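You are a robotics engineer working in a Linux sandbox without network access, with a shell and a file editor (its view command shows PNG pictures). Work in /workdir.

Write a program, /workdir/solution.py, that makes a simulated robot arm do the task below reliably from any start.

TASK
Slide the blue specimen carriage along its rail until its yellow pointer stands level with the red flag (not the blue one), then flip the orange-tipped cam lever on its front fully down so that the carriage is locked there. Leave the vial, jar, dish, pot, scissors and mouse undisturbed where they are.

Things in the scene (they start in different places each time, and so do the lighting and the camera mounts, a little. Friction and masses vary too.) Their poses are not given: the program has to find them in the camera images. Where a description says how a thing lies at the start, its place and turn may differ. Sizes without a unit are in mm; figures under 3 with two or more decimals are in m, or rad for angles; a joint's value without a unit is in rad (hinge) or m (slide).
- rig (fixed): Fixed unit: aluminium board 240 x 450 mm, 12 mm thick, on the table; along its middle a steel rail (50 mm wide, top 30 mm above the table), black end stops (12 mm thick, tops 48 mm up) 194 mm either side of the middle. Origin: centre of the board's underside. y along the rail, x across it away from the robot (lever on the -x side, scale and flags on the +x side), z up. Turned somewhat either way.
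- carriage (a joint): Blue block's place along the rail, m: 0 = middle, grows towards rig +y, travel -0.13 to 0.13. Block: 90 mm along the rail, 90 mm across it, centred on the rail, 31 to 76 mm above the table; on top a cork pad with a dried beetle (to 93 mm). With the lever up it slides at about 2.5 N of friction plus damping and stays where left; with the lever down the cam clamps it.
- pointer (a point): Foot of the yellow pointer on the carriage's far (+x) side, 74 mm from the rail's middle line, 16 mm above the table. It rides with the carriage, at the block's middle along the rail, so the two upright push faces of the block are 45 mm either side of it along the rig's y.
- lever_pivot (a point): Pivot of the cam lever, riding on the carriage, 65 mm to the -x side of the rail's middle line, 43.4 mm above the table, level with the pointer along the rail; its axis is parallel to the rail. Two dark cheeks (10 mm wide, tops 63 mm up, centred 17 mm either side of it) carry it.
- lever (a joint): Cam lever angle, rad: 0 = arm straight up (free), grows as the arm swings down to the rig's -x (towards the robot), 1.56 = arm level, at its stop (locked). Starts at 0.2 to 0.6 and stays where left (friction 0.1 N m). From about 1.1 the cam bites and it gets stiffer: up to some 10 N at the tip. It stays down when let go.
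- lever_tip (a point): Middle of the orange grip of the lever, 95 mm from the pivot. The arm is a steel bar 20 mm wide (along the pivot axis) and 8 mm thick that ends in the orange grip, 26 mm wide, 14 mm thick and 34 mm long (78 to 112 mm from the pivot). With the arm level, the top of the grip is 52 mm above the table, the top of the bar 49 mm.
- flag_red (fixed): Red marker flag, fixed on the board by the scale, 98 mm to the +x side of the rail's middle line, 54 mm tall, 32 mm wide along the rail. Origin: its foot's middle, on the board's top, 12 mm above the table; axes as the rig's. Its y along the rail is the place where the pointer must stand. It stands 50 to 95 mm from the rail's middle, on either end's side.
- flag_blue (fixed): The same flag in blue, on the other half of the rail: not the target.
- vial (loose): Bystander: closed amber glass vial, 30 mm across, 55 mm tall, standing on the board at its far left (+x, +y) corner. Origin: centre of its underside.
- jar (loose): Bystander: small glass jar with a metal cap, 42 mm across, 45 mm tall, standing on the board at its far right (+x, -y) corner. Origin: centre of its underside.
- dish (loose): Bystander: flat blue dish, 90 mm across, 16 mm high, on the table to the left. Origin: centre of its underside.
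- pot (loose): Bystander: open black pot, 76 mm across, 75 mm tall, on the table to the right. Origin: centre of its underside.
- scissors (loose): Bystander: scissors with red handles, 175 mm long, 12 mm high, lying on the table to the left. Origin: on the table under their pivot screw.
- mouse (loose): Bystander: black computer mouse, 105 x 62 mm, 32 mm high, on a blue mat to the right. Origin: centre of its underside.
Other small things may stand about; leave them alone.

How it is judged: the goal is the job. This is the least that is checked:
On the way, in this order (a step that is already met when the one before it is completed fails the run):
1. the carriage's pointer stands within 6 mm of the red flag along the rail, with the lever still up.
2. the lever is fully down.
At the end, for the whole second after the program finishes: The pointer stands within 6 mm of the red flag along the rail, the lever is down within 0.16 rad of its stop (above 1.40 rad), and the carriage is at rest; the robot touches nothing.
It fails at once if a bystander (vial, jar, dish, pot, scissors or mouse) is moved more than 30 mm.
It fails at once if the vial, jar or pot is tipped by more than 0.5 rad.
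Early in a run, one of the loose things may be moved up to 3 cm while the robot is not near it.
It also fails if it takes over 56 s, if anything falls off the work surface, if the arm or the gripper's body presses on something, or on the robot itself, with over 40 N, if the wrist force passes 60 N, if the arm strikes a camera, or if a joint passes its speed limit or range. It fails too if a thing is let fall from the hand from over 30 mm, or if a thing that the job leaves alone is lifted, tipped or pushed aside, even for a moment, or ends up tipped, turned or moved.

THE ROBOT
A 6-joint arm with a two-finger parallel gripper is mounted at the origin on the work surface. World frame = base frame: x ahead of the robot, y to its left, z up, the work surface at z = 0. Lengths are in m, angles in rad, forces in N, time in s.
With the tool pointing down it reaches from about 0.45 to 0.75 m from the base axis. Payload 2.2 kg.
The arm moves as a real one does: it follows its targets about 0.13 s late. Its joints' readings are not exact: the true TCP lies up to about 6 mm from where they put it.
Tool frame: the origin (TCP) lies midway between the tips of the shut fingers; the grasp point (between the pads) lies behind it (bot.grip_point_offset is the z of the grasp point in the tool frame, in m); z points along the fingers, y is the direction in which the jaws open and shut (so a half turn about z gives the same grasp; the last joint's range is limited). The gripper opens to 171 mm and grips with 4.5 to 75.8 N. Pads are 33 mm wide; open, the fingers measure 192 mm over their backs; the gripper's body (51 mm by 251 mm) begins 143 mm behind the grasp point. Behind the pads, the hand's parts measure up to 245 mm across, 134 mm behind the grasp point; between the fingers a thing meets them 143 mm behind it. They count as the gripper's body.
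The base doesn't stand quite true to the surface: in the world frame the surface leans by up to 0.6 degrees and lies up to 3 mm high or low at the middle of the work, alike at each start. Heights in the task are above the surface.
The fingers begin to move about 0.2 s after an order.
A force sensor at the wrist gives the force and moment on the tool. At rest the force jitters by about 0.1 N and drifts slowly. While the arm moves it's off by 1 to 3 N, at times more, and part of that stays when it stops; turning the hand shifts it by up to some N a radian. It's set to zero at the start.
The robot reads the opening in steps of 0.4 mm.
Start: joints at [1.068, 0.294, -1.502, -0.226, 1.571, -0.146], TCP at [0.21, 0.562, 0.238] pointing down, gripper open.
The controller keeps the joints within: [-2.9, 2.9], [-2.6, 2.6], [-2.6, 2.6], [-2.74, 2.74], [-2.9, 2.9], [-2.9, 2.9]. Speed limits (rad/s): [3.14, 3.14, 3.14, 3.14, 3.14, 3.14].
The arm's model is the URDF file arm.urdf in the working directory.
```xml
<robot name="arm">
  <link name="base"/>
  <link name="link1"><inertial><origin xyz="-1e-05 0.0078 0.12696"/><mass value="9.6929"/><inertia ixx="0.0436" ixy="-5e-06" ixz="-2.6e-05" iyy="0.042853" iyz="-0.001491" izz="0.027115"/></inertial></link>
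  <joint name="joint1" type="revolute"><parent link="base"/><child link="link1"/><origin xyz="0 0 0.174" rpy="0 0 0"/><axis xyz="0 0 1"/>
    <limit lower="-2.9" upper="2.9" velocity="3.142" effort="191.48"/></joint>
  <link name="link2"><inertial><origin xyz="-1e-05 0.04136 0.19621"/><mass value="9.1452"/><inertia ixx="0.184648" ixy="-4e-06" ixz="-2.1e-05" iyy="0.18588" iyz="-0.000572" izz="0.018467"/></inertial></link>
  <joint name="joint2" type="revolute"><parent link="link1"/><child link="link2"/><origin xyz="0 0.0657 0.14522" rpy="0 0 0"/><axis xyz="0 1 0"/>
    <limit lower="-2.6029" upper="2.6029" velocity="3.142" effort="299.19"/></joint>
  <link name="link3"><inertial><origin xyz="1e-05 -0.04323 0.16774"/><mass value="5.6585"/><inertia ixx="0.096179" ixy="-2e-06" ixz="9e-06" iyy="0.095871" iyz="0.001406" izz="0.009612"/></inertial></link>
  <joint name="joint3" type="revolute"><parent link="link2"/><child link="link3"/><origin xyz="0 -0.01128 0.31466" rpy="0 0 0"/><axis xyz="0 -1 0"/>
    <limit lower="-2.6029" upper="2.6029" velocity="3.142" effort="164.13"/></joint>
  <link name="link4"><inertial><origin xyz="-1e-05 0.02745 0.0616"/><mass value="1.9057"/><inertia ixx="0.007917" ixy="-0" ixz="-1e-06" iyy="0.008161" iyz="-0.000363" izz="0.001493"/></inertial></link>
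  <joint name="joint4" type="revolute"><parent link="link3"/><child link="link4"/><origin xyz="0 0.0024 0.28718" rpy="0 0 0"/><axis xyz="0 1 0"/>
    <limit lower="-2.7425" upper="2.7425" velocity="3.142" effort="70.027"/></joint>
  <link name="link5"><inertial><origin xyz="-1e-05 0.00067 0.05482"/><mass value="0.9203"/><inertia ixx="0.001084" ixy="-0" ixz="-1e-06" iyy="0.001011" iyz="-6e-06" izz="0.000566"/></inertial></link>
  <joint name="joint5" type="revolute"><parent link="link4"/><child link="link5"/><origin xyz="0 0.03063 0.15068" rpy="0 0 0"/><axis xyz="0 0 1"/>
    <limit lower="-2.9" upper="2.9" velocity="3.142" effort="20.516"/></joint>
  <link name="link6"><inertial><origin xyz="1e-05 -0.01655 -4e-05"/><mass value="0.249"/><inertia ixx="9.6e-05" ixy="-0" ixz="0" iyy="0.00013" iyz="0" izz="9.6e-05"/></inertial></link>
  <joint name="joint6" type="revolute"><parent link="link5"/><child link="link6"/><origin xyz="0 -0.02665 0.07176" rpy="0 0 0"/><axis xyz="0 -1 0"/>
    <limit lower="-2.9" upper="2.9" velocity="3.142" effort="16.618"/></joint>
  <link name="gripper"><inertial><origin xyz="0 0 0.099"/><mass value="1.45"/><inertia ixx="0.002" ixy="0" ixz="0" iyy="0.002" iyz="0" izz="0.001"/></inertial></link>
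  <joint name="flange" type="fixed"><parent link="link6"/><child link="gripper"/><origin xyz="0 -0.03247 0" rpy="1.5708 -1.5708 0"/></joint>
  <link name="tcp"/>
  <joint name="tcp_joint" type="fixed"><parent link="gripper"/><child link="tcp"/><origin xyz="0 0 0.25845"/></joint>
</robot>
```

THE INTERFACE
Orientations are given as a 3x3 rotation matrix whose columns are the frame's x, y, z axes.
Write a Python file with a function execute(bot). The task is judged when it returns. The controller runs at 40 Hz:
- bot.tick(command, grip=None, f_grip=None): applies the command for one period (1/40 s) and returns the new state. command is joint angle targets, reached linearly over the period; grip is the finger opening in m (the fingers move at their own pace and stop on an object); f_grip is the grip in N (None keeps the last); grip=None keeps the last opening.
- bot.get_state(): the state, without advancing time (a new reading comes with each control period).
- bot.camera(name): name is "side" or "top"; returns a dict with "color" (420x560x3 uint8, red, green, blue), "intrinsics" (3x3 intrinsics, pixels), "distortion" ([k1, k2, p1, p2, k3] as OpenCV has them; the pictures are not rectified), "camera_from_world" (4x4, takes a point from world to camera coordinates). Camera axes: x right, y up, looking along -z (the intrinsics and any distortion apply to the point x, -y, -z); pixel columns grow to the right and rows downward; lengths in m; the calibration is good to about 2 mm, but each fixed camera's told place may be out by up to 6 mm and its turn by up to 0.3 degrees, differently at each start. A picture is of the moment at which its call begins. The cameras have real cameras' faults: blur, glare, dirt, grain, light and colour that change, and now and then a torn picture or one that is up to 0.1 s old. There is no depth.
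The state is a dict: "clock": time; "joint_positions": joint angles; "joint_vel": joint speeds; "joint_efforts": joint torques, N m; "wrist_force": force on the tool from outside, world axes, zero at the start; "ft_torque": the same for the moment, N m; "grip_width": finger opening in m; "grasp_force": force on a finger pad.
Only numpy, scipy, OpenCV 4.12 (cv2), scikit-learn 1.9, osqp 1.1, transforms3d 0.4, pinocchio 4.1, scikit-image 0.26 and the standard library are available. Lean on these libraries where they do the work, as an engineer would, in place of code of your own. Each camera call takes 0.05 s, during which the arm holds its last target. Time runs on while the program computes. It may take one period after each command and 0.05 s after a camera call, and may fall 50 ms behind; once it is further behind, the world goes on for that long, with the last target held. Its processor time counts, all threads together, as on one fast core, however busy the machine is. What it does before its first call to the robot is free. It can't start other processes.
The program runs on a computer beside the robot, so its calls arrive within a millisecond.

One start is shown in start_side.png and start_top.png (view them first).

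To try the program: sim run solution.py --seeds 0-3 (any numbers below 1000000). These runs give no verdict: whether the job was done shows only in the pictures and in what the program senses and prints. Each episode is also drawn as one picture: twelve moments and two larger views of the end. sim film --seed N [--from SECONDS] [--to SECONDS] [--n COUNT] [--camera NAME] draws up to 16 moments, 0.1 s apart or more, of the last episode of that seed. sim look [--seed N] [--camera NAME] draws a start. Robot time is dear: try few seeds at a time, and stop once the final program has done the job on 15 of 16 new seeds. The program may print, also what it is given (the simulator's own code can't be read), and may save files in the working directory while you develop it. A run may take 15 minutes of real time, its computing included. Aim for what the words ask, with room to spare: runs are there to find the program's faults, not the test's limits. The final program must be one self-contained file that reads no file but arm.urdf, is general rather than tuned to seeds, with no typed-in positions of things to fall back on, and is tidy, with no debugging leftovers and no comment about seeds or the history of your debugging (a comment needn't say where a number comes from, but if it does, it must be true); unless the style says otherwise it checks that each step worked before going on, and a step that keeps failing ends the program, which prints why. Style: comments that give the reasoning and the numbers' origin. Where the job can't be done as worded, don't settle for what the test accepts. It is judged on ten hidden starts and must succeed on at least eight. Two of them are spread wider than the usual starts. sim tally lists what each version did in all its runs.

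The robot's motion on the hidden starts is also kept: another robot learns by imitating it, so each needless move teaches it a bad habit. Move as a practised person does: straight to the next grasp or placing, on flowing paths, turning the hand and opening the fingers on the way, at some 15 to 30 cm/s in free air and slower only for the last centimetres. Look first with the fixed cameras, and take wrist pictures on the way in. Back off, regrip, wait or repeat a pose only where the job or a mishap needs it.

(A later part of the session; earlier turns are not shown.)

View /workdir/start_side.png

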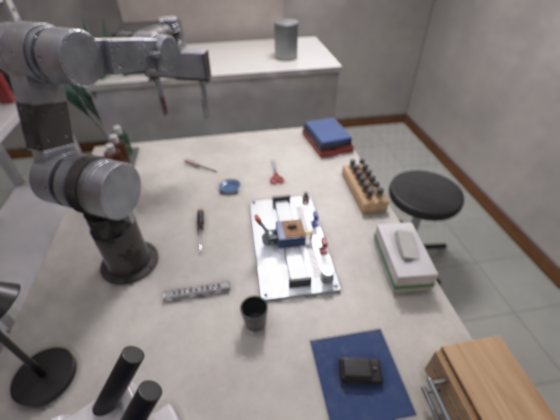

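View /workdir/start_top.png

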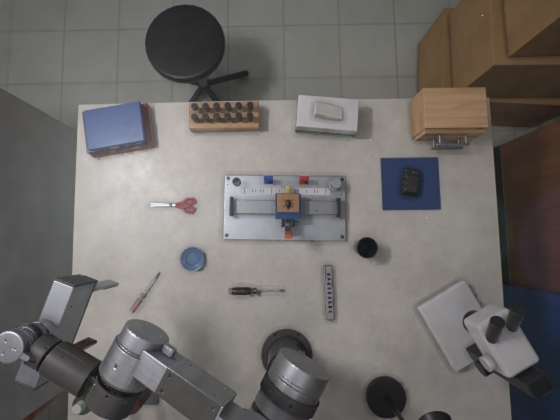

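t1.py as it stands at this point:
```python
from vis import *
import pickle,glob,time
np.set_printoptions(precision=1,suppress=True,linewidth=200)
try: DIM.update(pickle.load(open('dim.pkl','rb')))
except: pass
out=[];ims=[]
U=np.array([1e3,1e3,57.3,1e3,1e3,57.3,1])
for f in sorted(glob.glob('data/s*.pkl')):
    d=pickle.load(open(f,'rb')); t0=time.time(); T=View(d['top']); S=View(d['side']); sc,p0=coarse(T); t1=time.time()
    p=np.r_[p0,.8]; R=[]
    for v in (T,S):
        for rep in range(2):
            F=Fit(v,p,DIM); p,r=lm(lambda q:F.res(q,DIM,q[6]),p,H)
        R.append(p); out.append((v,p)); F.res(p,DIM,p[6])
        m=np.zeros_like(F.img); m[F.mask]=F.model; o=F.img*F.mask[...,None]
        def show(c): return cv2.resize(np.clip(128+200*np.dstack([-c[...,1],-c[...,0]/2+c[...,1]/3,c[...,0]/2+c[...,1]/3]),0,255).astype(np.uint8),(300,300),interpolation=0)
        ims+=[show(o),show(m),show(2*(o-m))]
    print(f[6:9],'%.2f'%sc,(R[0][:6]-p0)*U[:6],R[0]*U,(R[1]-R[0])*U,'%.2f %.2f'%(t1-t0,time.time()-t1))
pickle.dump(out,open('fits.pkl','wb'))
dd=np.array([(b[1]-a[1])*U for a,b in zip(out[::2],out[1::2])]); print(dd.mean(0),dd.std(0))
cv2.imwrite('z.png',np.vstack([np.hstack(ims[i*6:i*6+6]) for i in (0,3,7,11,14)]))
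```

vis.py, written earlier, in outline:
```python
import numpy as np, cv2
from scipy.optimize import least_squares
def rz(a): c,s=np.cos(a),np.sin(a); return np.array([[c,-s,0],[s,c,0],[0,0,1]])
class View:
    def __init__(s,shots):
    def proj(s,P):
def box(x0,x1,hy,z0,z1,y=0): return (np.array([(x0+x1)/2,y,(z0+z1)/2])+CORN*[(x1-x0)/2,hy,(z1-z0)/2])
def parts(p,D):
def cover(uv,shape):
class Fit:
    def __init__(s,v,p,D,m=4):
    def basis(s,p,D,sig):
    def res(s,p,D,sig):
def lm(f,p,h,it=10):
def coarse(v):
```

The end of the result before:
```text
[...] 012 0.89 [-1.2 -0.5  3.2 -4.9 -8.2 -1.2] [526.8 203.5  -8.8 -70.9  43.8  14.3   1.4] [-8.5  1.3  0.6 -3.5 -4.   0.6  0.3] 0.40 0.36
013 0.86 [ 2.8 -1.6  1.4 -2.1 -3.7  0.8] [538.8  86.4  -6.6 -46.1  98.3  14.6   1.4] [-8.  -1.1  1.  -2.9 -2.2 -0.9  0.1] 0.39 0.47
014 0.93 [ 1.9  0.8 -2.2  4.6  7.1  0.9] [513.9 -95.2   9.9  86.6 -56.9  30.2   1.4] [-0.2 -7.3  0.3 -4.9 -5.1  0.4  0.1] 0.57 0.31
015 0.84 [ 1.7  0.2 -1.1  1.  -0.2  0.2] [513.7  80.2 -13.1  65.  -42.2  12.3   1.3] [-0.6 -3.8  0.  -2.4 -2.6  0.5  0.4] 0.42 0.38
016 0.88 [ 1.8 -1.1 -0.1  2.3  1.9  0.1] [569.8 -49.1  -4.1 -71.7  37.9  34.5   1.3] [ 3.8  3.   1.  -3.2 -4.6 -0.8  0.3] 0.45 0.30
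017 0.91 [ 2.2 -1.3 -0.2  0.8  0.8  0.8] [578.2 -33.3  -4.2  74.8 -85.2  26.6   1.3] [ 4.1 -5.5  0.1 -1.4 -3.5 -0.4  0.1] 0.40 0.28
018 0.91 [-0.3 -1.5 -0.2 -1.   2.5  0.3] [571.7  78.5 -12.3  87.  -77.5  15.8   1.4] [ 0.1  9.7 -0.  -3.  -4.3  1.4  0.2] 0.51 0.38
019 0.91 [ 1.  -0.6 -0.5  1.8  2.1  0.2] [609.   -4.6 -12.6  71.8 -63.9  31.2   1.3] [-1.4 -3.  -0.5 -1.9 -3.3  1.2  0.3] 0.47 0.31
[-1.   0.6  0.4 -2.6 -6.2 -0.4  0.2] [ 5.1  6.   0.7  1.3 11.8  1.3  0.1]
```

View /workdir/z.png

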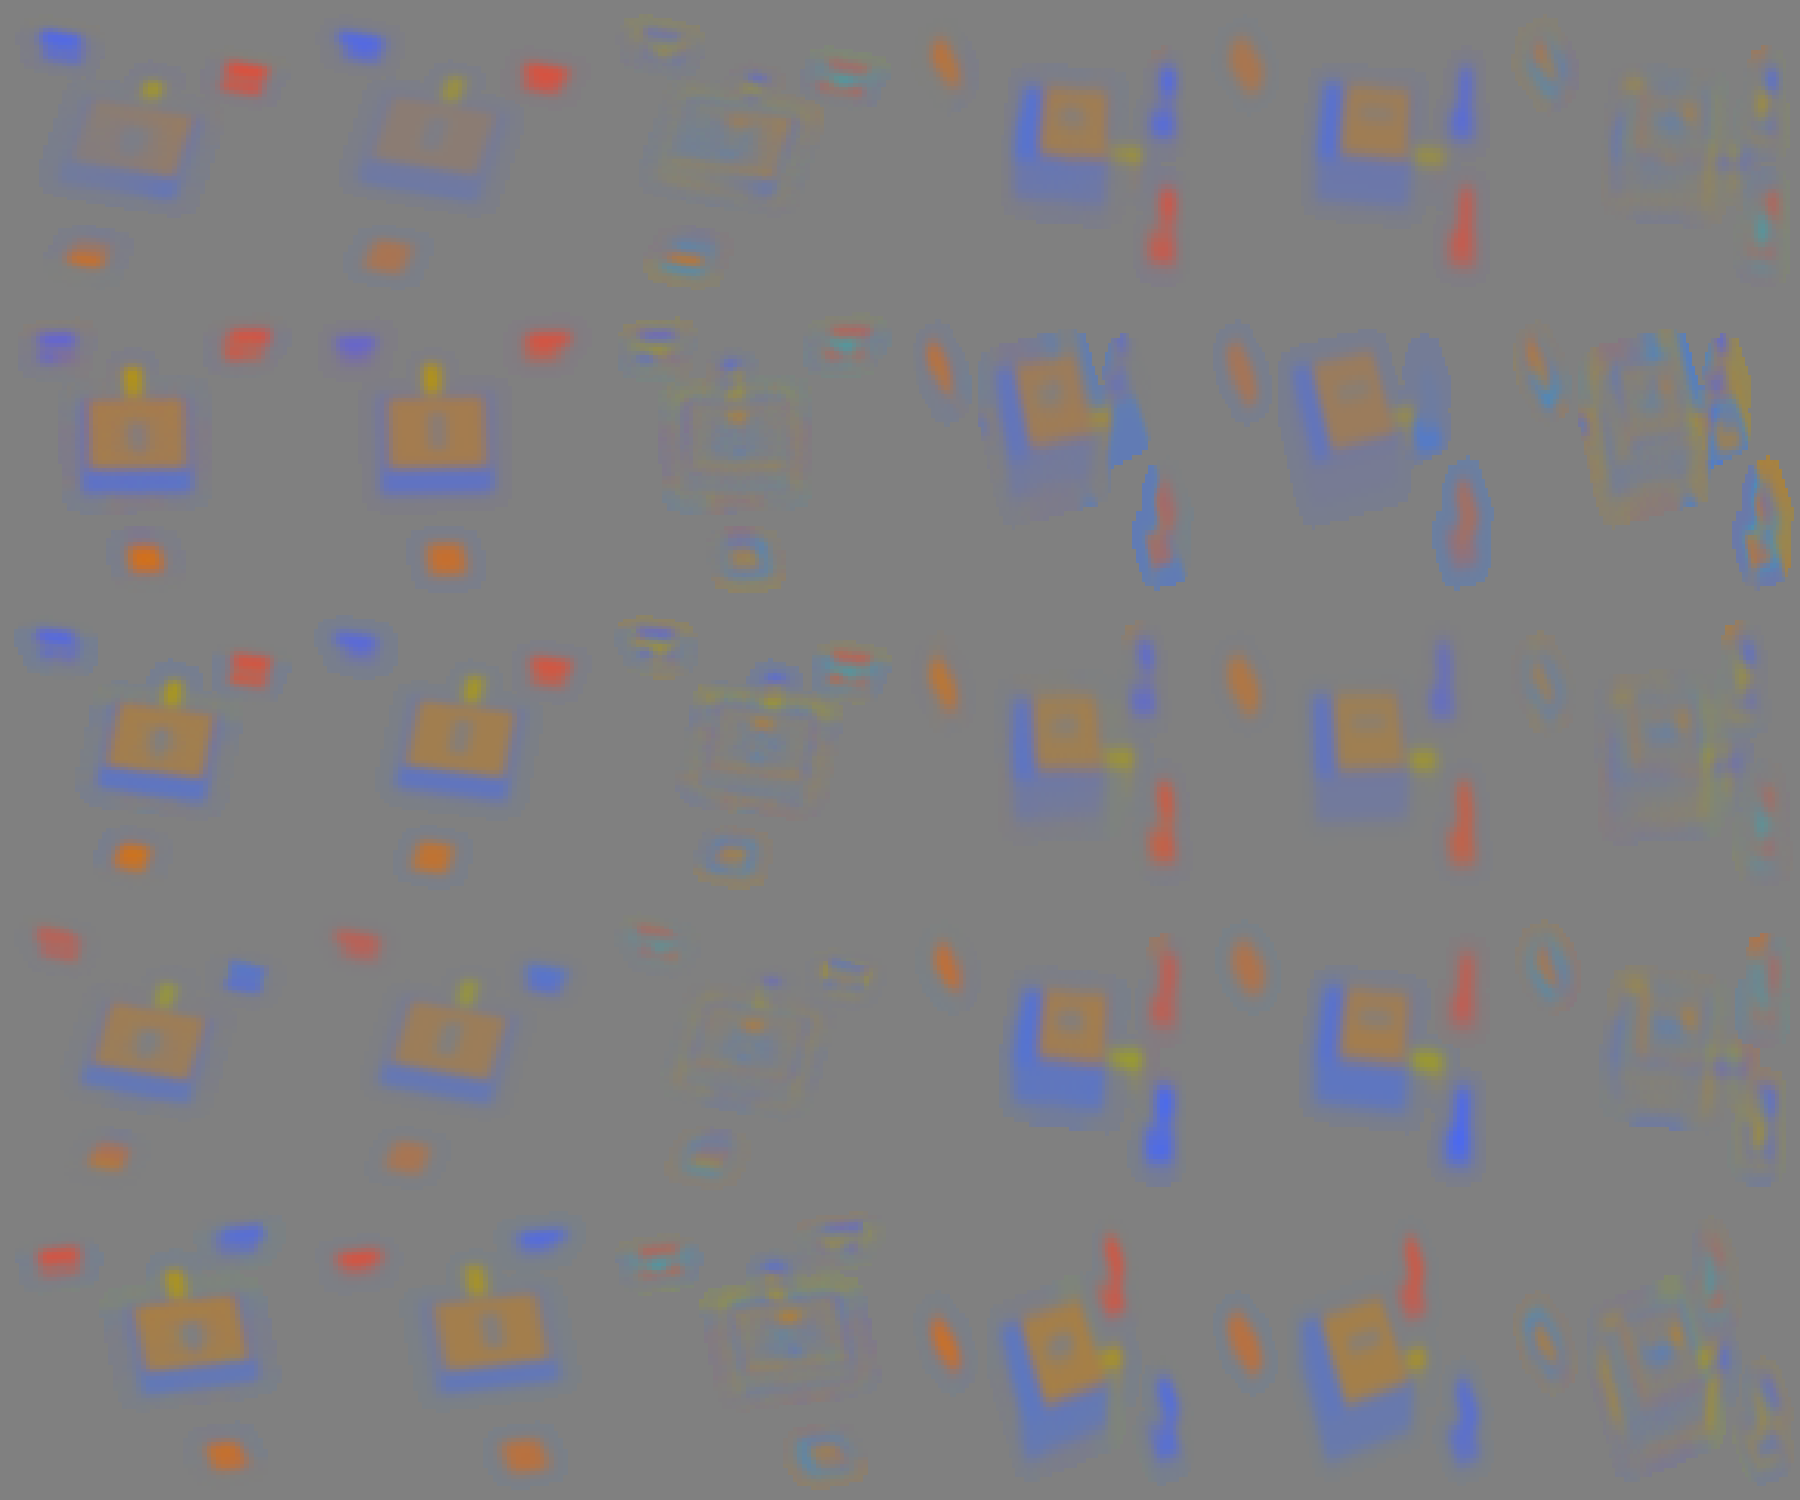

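```bash
cd /workdir; sed -i 's|im=s.rgb/w$|im=np.minimum(s.rgb/w,255/w.max())|' vis.py; export OMP_NUM_THREADS=1; python3 t1.py | tail -1; cat > bundle.py <<'E'
from vis import *
import pickle
np.set_printoptions(precision=2,suppress=True,linewidth=200)
try: DIM.update(pickle.load(open('dim.pkl','rb')))
except: pass
fits=pickle.load(open('fits.pkl','rb')); keys=list(DIM); D0=np.array([DIM[k] for k in keys],float); Dv=D0.copy()
sc=[]
for (T,a),(S,b) in zip(fits[::2],fits[1::2]):
    if abs(a[3:5]-b[3:5]).max()>.01: continue
    sc.append([Fit(T,a,DIM),Fit(S,b,DIM),np.r_[a,b[:3],b[6]]])
h=np.r_[H,H[:3],.05]
def f(s,p,Dv):
    D=dict(zip(keys,Dv)); return np.r_[s[0].res(p[:7],D,p[6]),s[1].res(np.r_[p[7:10],p[3:6]],D,p[10])]
for it in range(7):
    A=np.eye(len(keys))*.004; g=A@(Dv-D0); st=[]; c=0
    for s in sc:
        p=s[2]; r=f(s,p,Dv); w=1/np.sqrt(np.mean(r**2))*.03; c+=r@r
        Jp=np.stack([f(s,p+e,Dv)-r for e in np.diag(h)],1)*w; Jd=np.stack([f(s,p,Dv+e*.3)-r for e in np.eye(len(keys))],1)/.3*w; r=r*w
        Pi=np.linalg.pinv(Jp); Q=Jd-Jp@(Pi@Jd); A+=Q.T@Q; g+=Q.T@r; st.append((Pi@r,Pi@Jd))
    dd=-np.linalg.solve(A+.01*np.eye(len(keys)),g); Dv+=dd
    for s,(a,b) in zip(sc,st): s[2]=s[2]-(a+b@dd)*h
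    print(c,{k:round(v,1) for k,v in zip(keys,Dv.tolist())})
pickle.dump(dict(zip(keys,Dv)),open('dim.pkl','wb'))
E
python3 bundle.py; python3 t1.py
```

View /workdir/z.png

```text
[-1.   0.6  0.3 -2.6 -3.5 -0.3  0.2] [5.1 6.  0.4 1.3 1.2 1.2 0.1]
123.1291734132807 {'fx': 11.9, 'fy': 14.7, 'fz': 18.6, 'hx': 7.2, 'hz': 49.0, 'post': 2.1, 'px': 75.1, 'py': 6.4, 'pz0': 45.9, 'pz1': 52.9, 'cx0': -24.3, 'cx1': 42.6, 'cy': 40.0, 'cz': 79.7, 'bx': 5.7, 'bl': 15.6, 'bw': 8.6, 'nx': 3.4, 'ny': 3.7, 'hx0': 2.5}
75.13379156894386 {'fx': 11.9, 'fy': 14.7, 'fz': 19.4, 'hx': 6.4, 'hz': 50.9, 'post': 0.1, 'px': 74.5, 'py': 6.5, 'pz0': 46.5, 'pz1': 53.5, 'cx0': -24.3, 'cx1': 42.6, 'cy': 39.9, 'cz': 79.9, 'bx': 4.5, 'bl': 13.6, 'bw': 9.2, 'nx': 3.3, 'ny': 4.9, 'hx0': 2.6}
71.10491241727865 {'fx': 11.9, 'fy': 14.7, 'fz': 20.1, 'hx': 6.3, 'hz': 51.9, 'post': -0.3, 'px': 74.6, 'py': 6.5, 'pz0': 47.0, 'pz1': 53.2, 'cx0': -24.2, 'cx1': 42.5, 'cy': 39.9, 'cz': 79.9, 'bx': 4.6, 'bl': 13.3, 'bw': 9.4, 'nx': 3.7, 'ny': 5.5, 'hx0': 2.6}
70.89072441589285 {'fx': 11.9, 'fy': 14.7, 'fz': 20.1, 'hx': 6.3, 'hz': 52.4, 'post': 0.4, 'px': 74.5, 'py': 6.5, 'pz0': 47.1, 'pz1': 53.1, 'cx0': -24.2, 'cx1': 42.5, 'cy': 39.9, 'cz': 79.9, 'bx': 4.6, 'bl': 13.3, 'bw': 9.4, 'nx': 4.2, 'ny': 6.3, 'hx0': 2.6}
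70.80007771653618 {'fx': 12.0, 'fy': 14.7, 'fz': 20.1, 'hx': 6.3, 'hz': 52.9, 'post': 0.2, 'px': 74.5, 'py': 6.5, 'pz0': 47.2, 'pz1': 53.1, 'cx0': -24.2, 'cx1': 42.5, 'cy': 39.9, 'cz': 79.9, 'bx': 4.6, 'bl': 13.3, 'bw': 9.4, 'nx': 4.5, 'ny': 7.0, 'hx0': 2.6}
70.70775230718604 {'fx': 12.0, 'fy': 14.7, 'fz': 20.2, 'hx': 6.3, 'hz': 53.2, 'post': 0.3, 'px': 74.5, 'py': 6.6, 'pz0': 47.2, 'pz1': 53.1, 'cx0': -24.2, 'cx1': 42.5, 'cy': 39.9, 'cz': 80.0, 'bx': 4.5, 'bl': 13.3, 'bw': 9.4, 'nx': 4.9, 'ny': 7.6, 'hx0': 2.5}
70.66783076781091 {'fx': 12.0, 'fy': 14.7, 'fz': 20.2, 'hx': 6.3, 'hz': 53.3, 'post': 0.2, 'px': 74.6, 'py': 6.6, 'pz0': 47.2, 'pz1': 53.1, 'cx0': -24.2, 'cx1': 42.5, 'cy': 39.9, 'cz': 80.0, 'bx': 4.5, 'bl': 13.3, 'bw': 9.4, 'nx': 5.2, 'ny': 8.2, 'hx0': 2.5}
000 0.69 [ 1.2 -3.8  2.1 -0.5 -1.6 -0.6] [593.2  64.2 -14.  -64.5  80.4  35.5   1.2] [-7.7 -1.5  0.2 -1.8 -1.2 -2.6  0.4] 0.42 0.34
001 0.89 [ 1.8  1.1  1.  -2.6 -4.4  0.1] [541.8 173.1  13.  -94.6  67.6  22.5   1.2] [  4.4 -15.1  -0.5  -0.6  -0.5  -1.2   0.4] 0.44 0.39
002 0.89 [-0.5  0.2  0.3  2.  -1.8 -1.1] [595.5  -3.8 -11.7 -68.   80.2  31.6   1.2] [-1.2  4.  -0.3 -0.7 -0.3  1.5  0.2] 0.45 0.36
003 0.92 [ 0.6 -0.5 -1.6  7.   2.9  0.3] [556.6 -48.5   2.4 -97.   62.9  27.8   1.2] [-0.2 -0.6 -0.1 -0.4 -1.2 -0.8  0.2] 0.39 0.31
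004 0.90 [-1.6 -2.7  3.9 -3.7 -3.2 -0.8] [614.4 -26.7 -12.1 -75.7  60.8  23.2   1.3] [ 0.8 -0.4  0.4 -2.4 -0.6 -1.3  0.3] 0.40 0.28
005 0.88 [-0.3 -2.   1.4 -0.8  0.2 -0.4] [575.7 122.   -6.6  73.2 -43.8  15.    1.2] [-0.6  3.4  0.1  1.7  0.6 -0.4  0.2] 0.41 0.33
006 0.90 [-0.2  0.8  0.4 -2.5 -0.4 -0.6] [543.8  44.8  -3.6  85.5 -82.4  32.    1.3] [ 4.9  7.2 -0.3 -0.3 -2.5  0.1  0.2] 0.41 0.27
007 0.85 [  2.2  -1.8   4.5  -7.  -10.2   0.9] [574.2  78.2  -7.6 -59.  103.8  30.2   1.2] [-2.9  5.8 -0.1  0.   0.8 -0.9  0.3] 0.37 0.39
008 0.87 [ 0.4 -0.7  0.  -1.   1.9 -1.9] [540.4  79.3   8.   61.  -80.1  32.5   1.3] [-3.  -5.5 -0.4 -1.4 -1.7 -1.5  0.3] 0.49 0.48
009 0.90 [-0.3  1.5 -0.3 -2.2 -0.8 -0.3] [527.7  81.5   7.7  77.8 -88.8  15.1   1.2] [-12.4   0.2   0.    1.2  -0.   -1.1   0.3] 0.45 0.50
010 0.88 [ 2.5  1.3 -2.   3.4  1.5  0.1] [542.5 -70.7 -10.  -44.6  63.5  20.7   1.2] [-1.2  9.6  0.3 -1.4 -1.2  0.2  0.3] 0.44 0.38
011 0.89 [-1.3 -0.2  2.6 -5.4 -4.2 -1.9] [566.7  87.8 -13.4 100.6 -58.2  32.4   1.3] [ 8.1  5.4 -0.   1.1 -2.3  0.   0.4] 0.40 0.37
012 0.89 [-1.6 -0.5  2.9 -4.1 -6.5 -1.4] [526.4 203.5  -9.1 -70.1  45.5  14.1   1.3] [-8.7  1.   0.3 -0.8 -0.1  0.5  0.4] 0.44 0.40
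013 0.86 [ 1.9 -1.6  1.3 -1.8 -3.1  0.3] [537.9  86.4  -6.7 -45.8  98.9  14.1   1.3] [-8.  -1.5  0.8 -1.  -0.1 -0.7  0.3] 0.45 0.49
014 0.93 [ 1.3  0.8 -1.7  3.5  5.6  0.5] [513.3 -95.2  10.3  85.5 -58.4  29.8   1.3] [-0.3 -8.  -0.  -2.7 -2.6  0.2  0.3] 0.46 0.34
015 0.84 [ 0.9  0.4 -0.8  0.8 -0.5 -0.2] [512.9  80.4 -12.9  64.8 -42.5  11.8   1.2] [-1.3 -4.1 -0.3  0.2 -0.8  0.   0.4] 0.39 0.29
016 0.88 [ 1.3 -1.1 -0.3  2.4  2.2 -0.3] [569.3 -49.1  -4.3 -71.6  38.2  34.1   1.2] [ 3.7  2.4  0.5 -1.3 -1.6 -0.4  0.3] 0.38 0.35
017 0.91 [ 1.7 -1.2  0.   0.3 -0.4  0.4] [577.7 -33.2  -4.   74.3 -86.4  26.2   1.2] [ 3.8 -6.2  0.   0.1 -1.2 -0.7  0.2] 0.47 0.28
018 0.91 [-1.1 -1.3 -0.1 -1.   2.7 -0.2] [570.9  78.7 -12.2  87.  -77.3  15.3   1.3] [-0.3  8.9 -0.1 -1.4 -2.4  1.1  0.3] 0.36 0.30
019 0.91 [ 0.5 -0.4 -0.4  1.9  1.9 -0.1] [608.5  -4.4 -12.5  71.9 -64.1  30.8   1.3] [-1.8 -3.6 -0.4 -0.5 -1.6  0.9  0.3] 0.37 0.26
[-1.2  0.1 -0.  -0.6 -1.  -0.4  0.3] [4.9 6.  0.3 1.1 1.  0.9 0.1]
```

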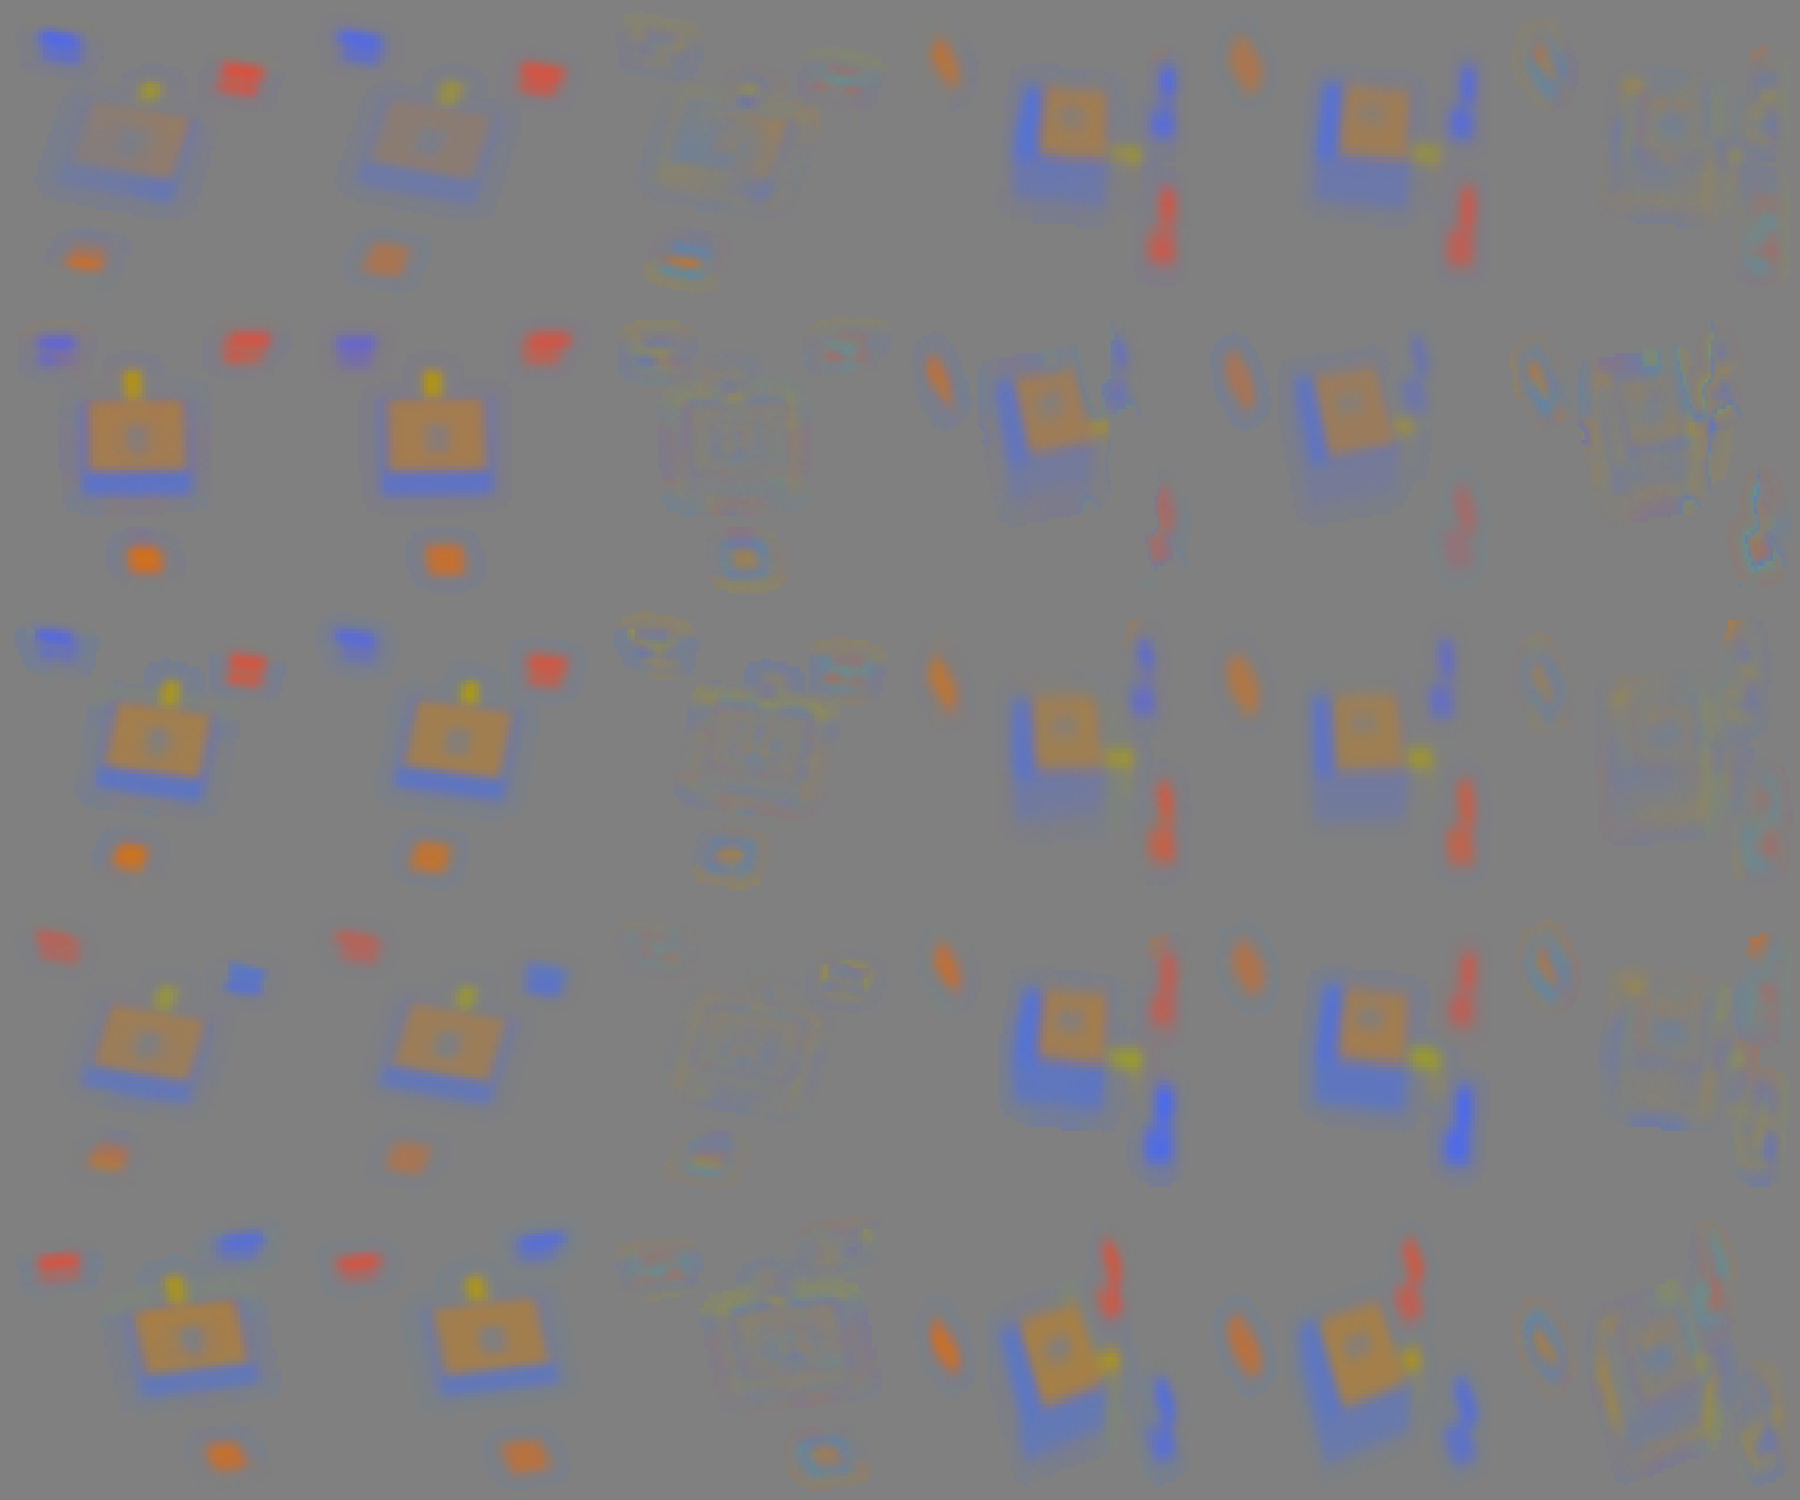

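```bash
cd /workdir; cat > kin.py <<'E'
import numpy as np, pinocchio as pin
from vis import rz
M=pin.buildModelFromUrdf('arm.urdf'); Dt=M.createData(); F=M.getFrameId('tcp')
def fk(q):
    pin.framesForwardKinematics(M,Dt,np.asarray(q,float)); T=Dt.oMf[F]; return T.translation.copy(),T.rotation.copy()
def rot(yaw,tilt):
    c,s=np.cos(tilt),np.sin(tilt); return rz(yaw)@np.array([[c,0,s],[0,1,0],[-s,0,c]])@np.diag([-1,1,-1.])
def ik(p,R,q):
    q=np.array(q,float)
    for i in range(50):
        pp,RR=fk(q); e=np.r_[p-pp,pin.log3(R@RR.T)]
        if e@e<1e-11: break
        J=pin.computeFrameJacobian(M,Dt,q,F,pin.LOCAL_WORLD_ALIGNED); d=J.T@np.linalg.solve(J@J.T+1e-6*np.eye(6),e); q+=d*min(1,.3/abs(d).max())
    return q
E
python3 - <<'E'
from kin import *
np.set_printoptions(precision=2,suppress=True)
q0=[1.068, 0.294, -1.502, -0.226, 1.571, -0.146]
print(fk(q0))
for yaw in (0,):
  for x in (.56,.48,.44,.40,.36,.32,.29):
    for t in (0,.2,.35,.5,.65):
        q=ik(np.array([x,0,.05]),rot(yaw,t),[0,.3,-1.5,-.2,1.57,0]); print(x,t,q)
print(ik(np.array([.34,-.2,.05]),rot(.4,.5),[0,.3,-1.5,-.2,1.57,0]),ik(np.array([.34,.25,.05]),rot(-.4,.5),[0,.3,-1.5,-.2,1.57,0]))
E
```

```text
(array([0.21, 0.56, 0.24]), array([[ 0.35,  0.94,  0.  ],
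       [ 0.94, -0.35,  0.  ],
       [ 0.  , -0.  , -1.  ]]))
0.56 0 [-0.16  0.51 -1.97 -0.91  1.57 -3.3 ]
0.56 0.2 [-0.14  0.58 -1.65 -0.47  1.54  3.  ]
0.56 0.35 [-0.13  0.7  -1.37 -0.15  1.53  3.02]
0.56 0.5 [-0.12  0.86 -1.03  0.18  1.51  3.03]
0.56 0.65 [-0.12  1.12 -0.52  0.58  1.5   3.05]
0.48 0 [-0.18  0.34 -2.27 -1.04  1.57 -3.32]
0.48 0.2 [-0.16  0.38 -1.99 -0.6   1.54  2.98]
0.48 0.35 [-0.15  0.48 -1.74 -0.31  1.52  3.  ]
0.48 0.5 [-0.14  0.61 -1.48 -0.02  1.5   3.02]
0.48 0.65 [-0.13  0.78 -1.17  0.27  1.49  3.04]
0.44 0 [-0.2   0.25 -2.42 -1.1   1.57 -3.34]
0.44 0.2 [-0.17  0.29 -2.14 -0.66  1.54  2.97]
0.44 0.35 [-0.16  0.38 -1.91 -0.37  1.52  2.99]
0.44 0.5 [-0.15  0.5  -1.66 -0.1   1.5   3.01]
0.44 0.65 [-0.14  0.66 -1.39  0.17  1.49  3.03]
0.4 0 [-0.22  0.16 -2.56 -1.15  1.57 -3.36]
0.4 0.2 [-0.19  0.18 -2.28 -0.7   1.53  2.96]
0.4 0.35 [-0.17  0.27 -2.06 -0.42  1.51  2.98]
0.4 0.5 [-0.16  0.4  -1.83 -0.16  1.49  3.  ]
0.4 0.65 [-0.15  0.55 -1.58  0.09  1.48  3.02]
0.36 0 [-0.25  0.06 -2.7  -1.18  1.57 -3.39]
0.36 0.2 [-0.21  0.07 -2.42 -0.72  1.53  2.94]
0.36 0.35 [-0.19  0.16 -2.21 -0.46  1.51  2.97]
0.36 0.5 [-0.17  0.29 -1.99 -0.21  1.49  2.99]
0.36 0.65 [-0.16  0.44 -1.75  0.02  1.47  3.01]
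0.32 0 [-0.28 -0.08 -2.83 -1.18  1.57 -3.42]
0.32 0.2 [-0.23 -0.06 -2.55 -0.73  1.53  2.92]
0.32 0.35 [-0.21  0.05 -2.35 -0.48  1.5   2.95]
0.32 0.5 [-0.19  0.18 -2.13 -0.25  1.48  2.98]
0.32 0.65 [-0.17  0.33 -1.92 -0.04  1.47  3.  ]
0.29 0 [-0.31 -0.23 -2.92 -1.12  1.57 -3.45]
0.29 0.2 [-0.25 -0.17 -2.65 -0.71  1.52  2.9 ]
0.29 0.35 [-0.22 -0.05 -2.44 -0.48  1.5   2.93]
0.29 0.5 [-0.2   0.1  -2.24 -0.27  1.48  2.97]
0.29 0.65 [-0.18  0.25 -2.03 -0.07  1.46  3.  ]
[-0.46  0.3  -2.12 -0.51  1.2   2.35] [ 0.21  0.32 -2.01 -0.34  1.85 -2.59]
```

```bash
cd /workdir; sed -i 's/np.diag(\[-1,1,-1.\])/np.diag([1,-1,-1.])/' kin.py; mkdir -p logs; cat > exp1.py <<'E'
import sys,pickle,time; sys.path.insert(0,'/workdir')
from vis import *
from kin import *
DIM.update(pickle.load(open('dim.pkl','rb')))
dt=.025
def path(W,V,sm=.5):
    W=np.array(W); T=np.r_[0,np.cumsum(np.linalg.norm(np.diff(W[:,:3],axis=0),axis=1)/V)]
    n=int(sm/dt); t=np.arange(-n,int(T[-1]/dt)+n+2)*dt; k=np.hanning(n+2)[1:-1]; k/=k.sum()
    return np.stack([np.convolve(np.interp(t,T,w),k,'valid') for w in W.T],1)
def execute(bot):
    L=[];I={}
    def shot(n): I[n]={c:[bot.camera(c) for i in range(3)] for c in('top','side')}
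    shot('start'); T=View(I['start']['top']); S=View(I['start']['side']); sc,p=coarse(T); p=np.r_[p,1.2]; R=[]
    for v in (T,S):
        for rep in range(2):
            F=Fit(v,p,DIM); p,r=lm(lambda q:F.res(q,DIM,q[6]),p,H)
        R.append(p)
    p=.65*R[0]+.35*R[1]; yaw=p[2]; print(R,bot.get_state()['clock'])
    def W(x,y,z,t=0): return np.r_[rz(yaw)@[x,y,z]+[p[0],p[1],0],yaw,t]
    st=dict(q=bot.get_state()['joint_positions'])
    def step(w,tag,g=None,f=None):
        st['q']=ik(w[:3],rot(w[3],w[4]),st['q']); st['w']=w; s=bot.tick(st['q'],g,f); L.append((tag,w,st['q'],s)); return s
    def hold(t,tag,g=None,f=None):
        for i in range(int(t/dt)): step(st['w'],tag,g,f)
    P,RR=fk(st['q']); w0=np.r_[P,np.arctan2(RR[1,0],RR[0,0]),0]
    for w in path([w0,W(0,0,.2),W(0,0,.09),W(0,0,.05)],np.array([.28,.2,.1])): step(w,'go',.13,10)
    hold(.4,'settle'); hold(1.2,'close',.07,10); shot('grip')
    d=p[3]
    for w in path([st['w'],W(0,d,.05)],.12): step(w,'slide')
    hold(.5,'settle2'); shot('slid'); hold(.8,'open',.115)
    for w in path([st['w'],W(0,d,.13)],.15): step(w,'up')
    hold(2,'shut',0,20); 
    tl=.45
    def A(th,off=0):
        rho=np.interp(th,[.2,1.56],[.085,.102]); h=.007+off+.0165*abs(np.sin(np.pi/2-tl-th))
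        return W(-.065-rho*np.sin(th)+h*np.cos(th),d,.0434+rho*np.cos(th)+h*np.sin(th),tl)
    for w in path([st['w'],A(p[5],.02)],.05): step(w,'tolever')
    hold(.3,'s');shot('lever')
    ths=np.linspace(p[5],1.7,30); f0=L[-1][3]['wrist_force']
    for w in path([st['w']]+[A(t) for t in ths],np.r_[.08,np.where(ths[1:]<1.25,.08,.015)],.3):
        s=step(w,'push')
        if np.linalg.norm(s['wrist_force']-f0)>22: break
    hold(.4,'pressed'); shot('pressed')
    for w in path([st['w'],st['w']+[0,0,.12,0,0]],.15): step(w,'up2')
    hold(.3,'e'); shot('up')
    for w in path([st['w'],w0],.3): step(w,'home')
    hold(.3,'e');shot('end')
    pickle.dump((R,p,L,I),open('logs/e1_%d.pkl'%round(R[0][0]*1000),'wb'))
E
sim run exp1.py --seeds 2; ls logs pics
```

```text
seed 2: ran (26.18 s, 0.43 s of it while the program computed)
  peaks (forces smoothed over 0.04 s; joint_speed as a share of its limit): {'wrist_N': 36.34, 'joint_speed': 0.24}
  printed:
    [array([ 0.59561263, -0.00385451, -0.20489917, -0.06822891,  0.08063619,
            0.55150376,  1.24794486]), array([ 5.94404777e-01,  2.39633065e-04, -2.10362728e-01, -6.87857345e-02,
            7.98095185e-02,  5.77665924e-01,  1.47101895e+00])] 0.7333
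seed 2 drawn, picture: /workdir/pics/film_21_2.png
1 run
logs:
e1_596.pkl

pics:
film_21_2.png
look_1.png
part_0_3.png
```

View /workdir/pics/film_21_2.png

```bash
cd /workdir; cat > an.py <<'E'
import pickle,sys,cv2
from kin import *
np.set_printoptions(precision=1,suppress=True,linewidth=200)
R,p,L,I=pickle.load(open(sys.argv[1],'rb')); Q=rz(p[2])
for i,(tag,w,q,s) in enumerate(L):
    if tag in('close',) or (tag in('push',) and (i%3==0 or L[min(i+20,len(L)-1)][0]!='push')) or i%4==0:
        P=fk(s['joint_positions'])[0]; o=np.r_[p[:2],0]
        print(tag,'%.3f'%s['clock'],(w[:3]-o)@Q*1e3,(P-o)@Q*1e3,s['wrist_force']@Q,'%.1f %.1f'%(s['grip_width']*1e3,s['grasp_force']))
rows=[]
ks=['grip','slid','lever','pressed','up','end']
for c,sl in(('side',np.s_[150:300,225:375]),('top',np.s_[130:280,215:365])):
    ims=[cv2.resize(np.median([x['color'] for x in I[k][c]],0).astype(np.uint8)[sl][...,::-1],None,fx=4,fy=4,interpolation=2) for k in ks]
    rows+=[np.hstack(ims[:3]),np.hstack(ims[3:])]
cv2.imwrite('z.png',np.vstack(rows))
E
python3 an.py logs/e1_596.pkl
```

View /workdir/z.png

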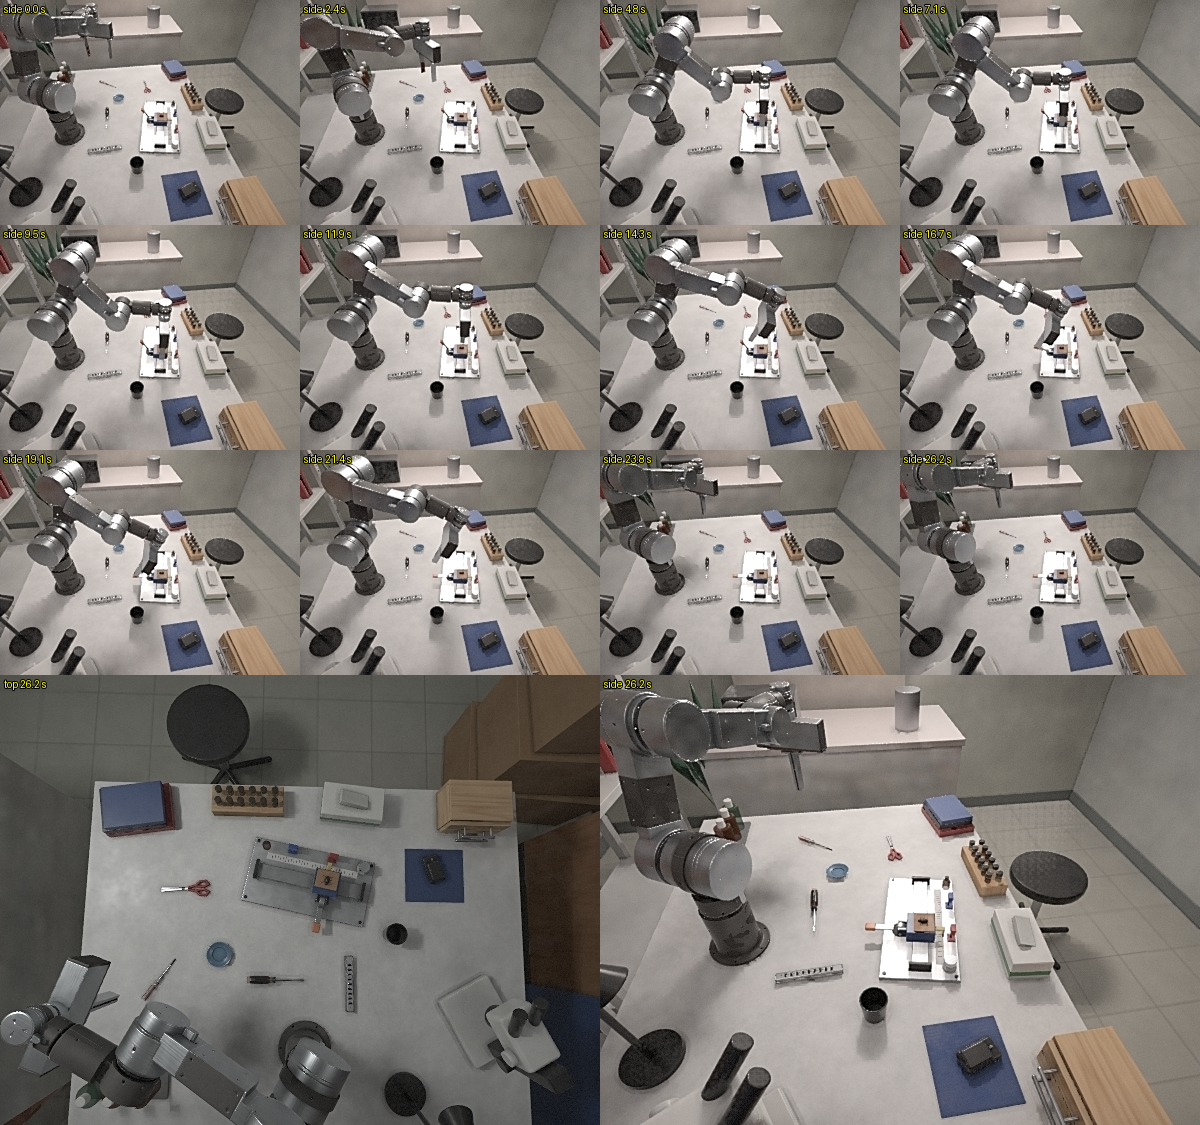

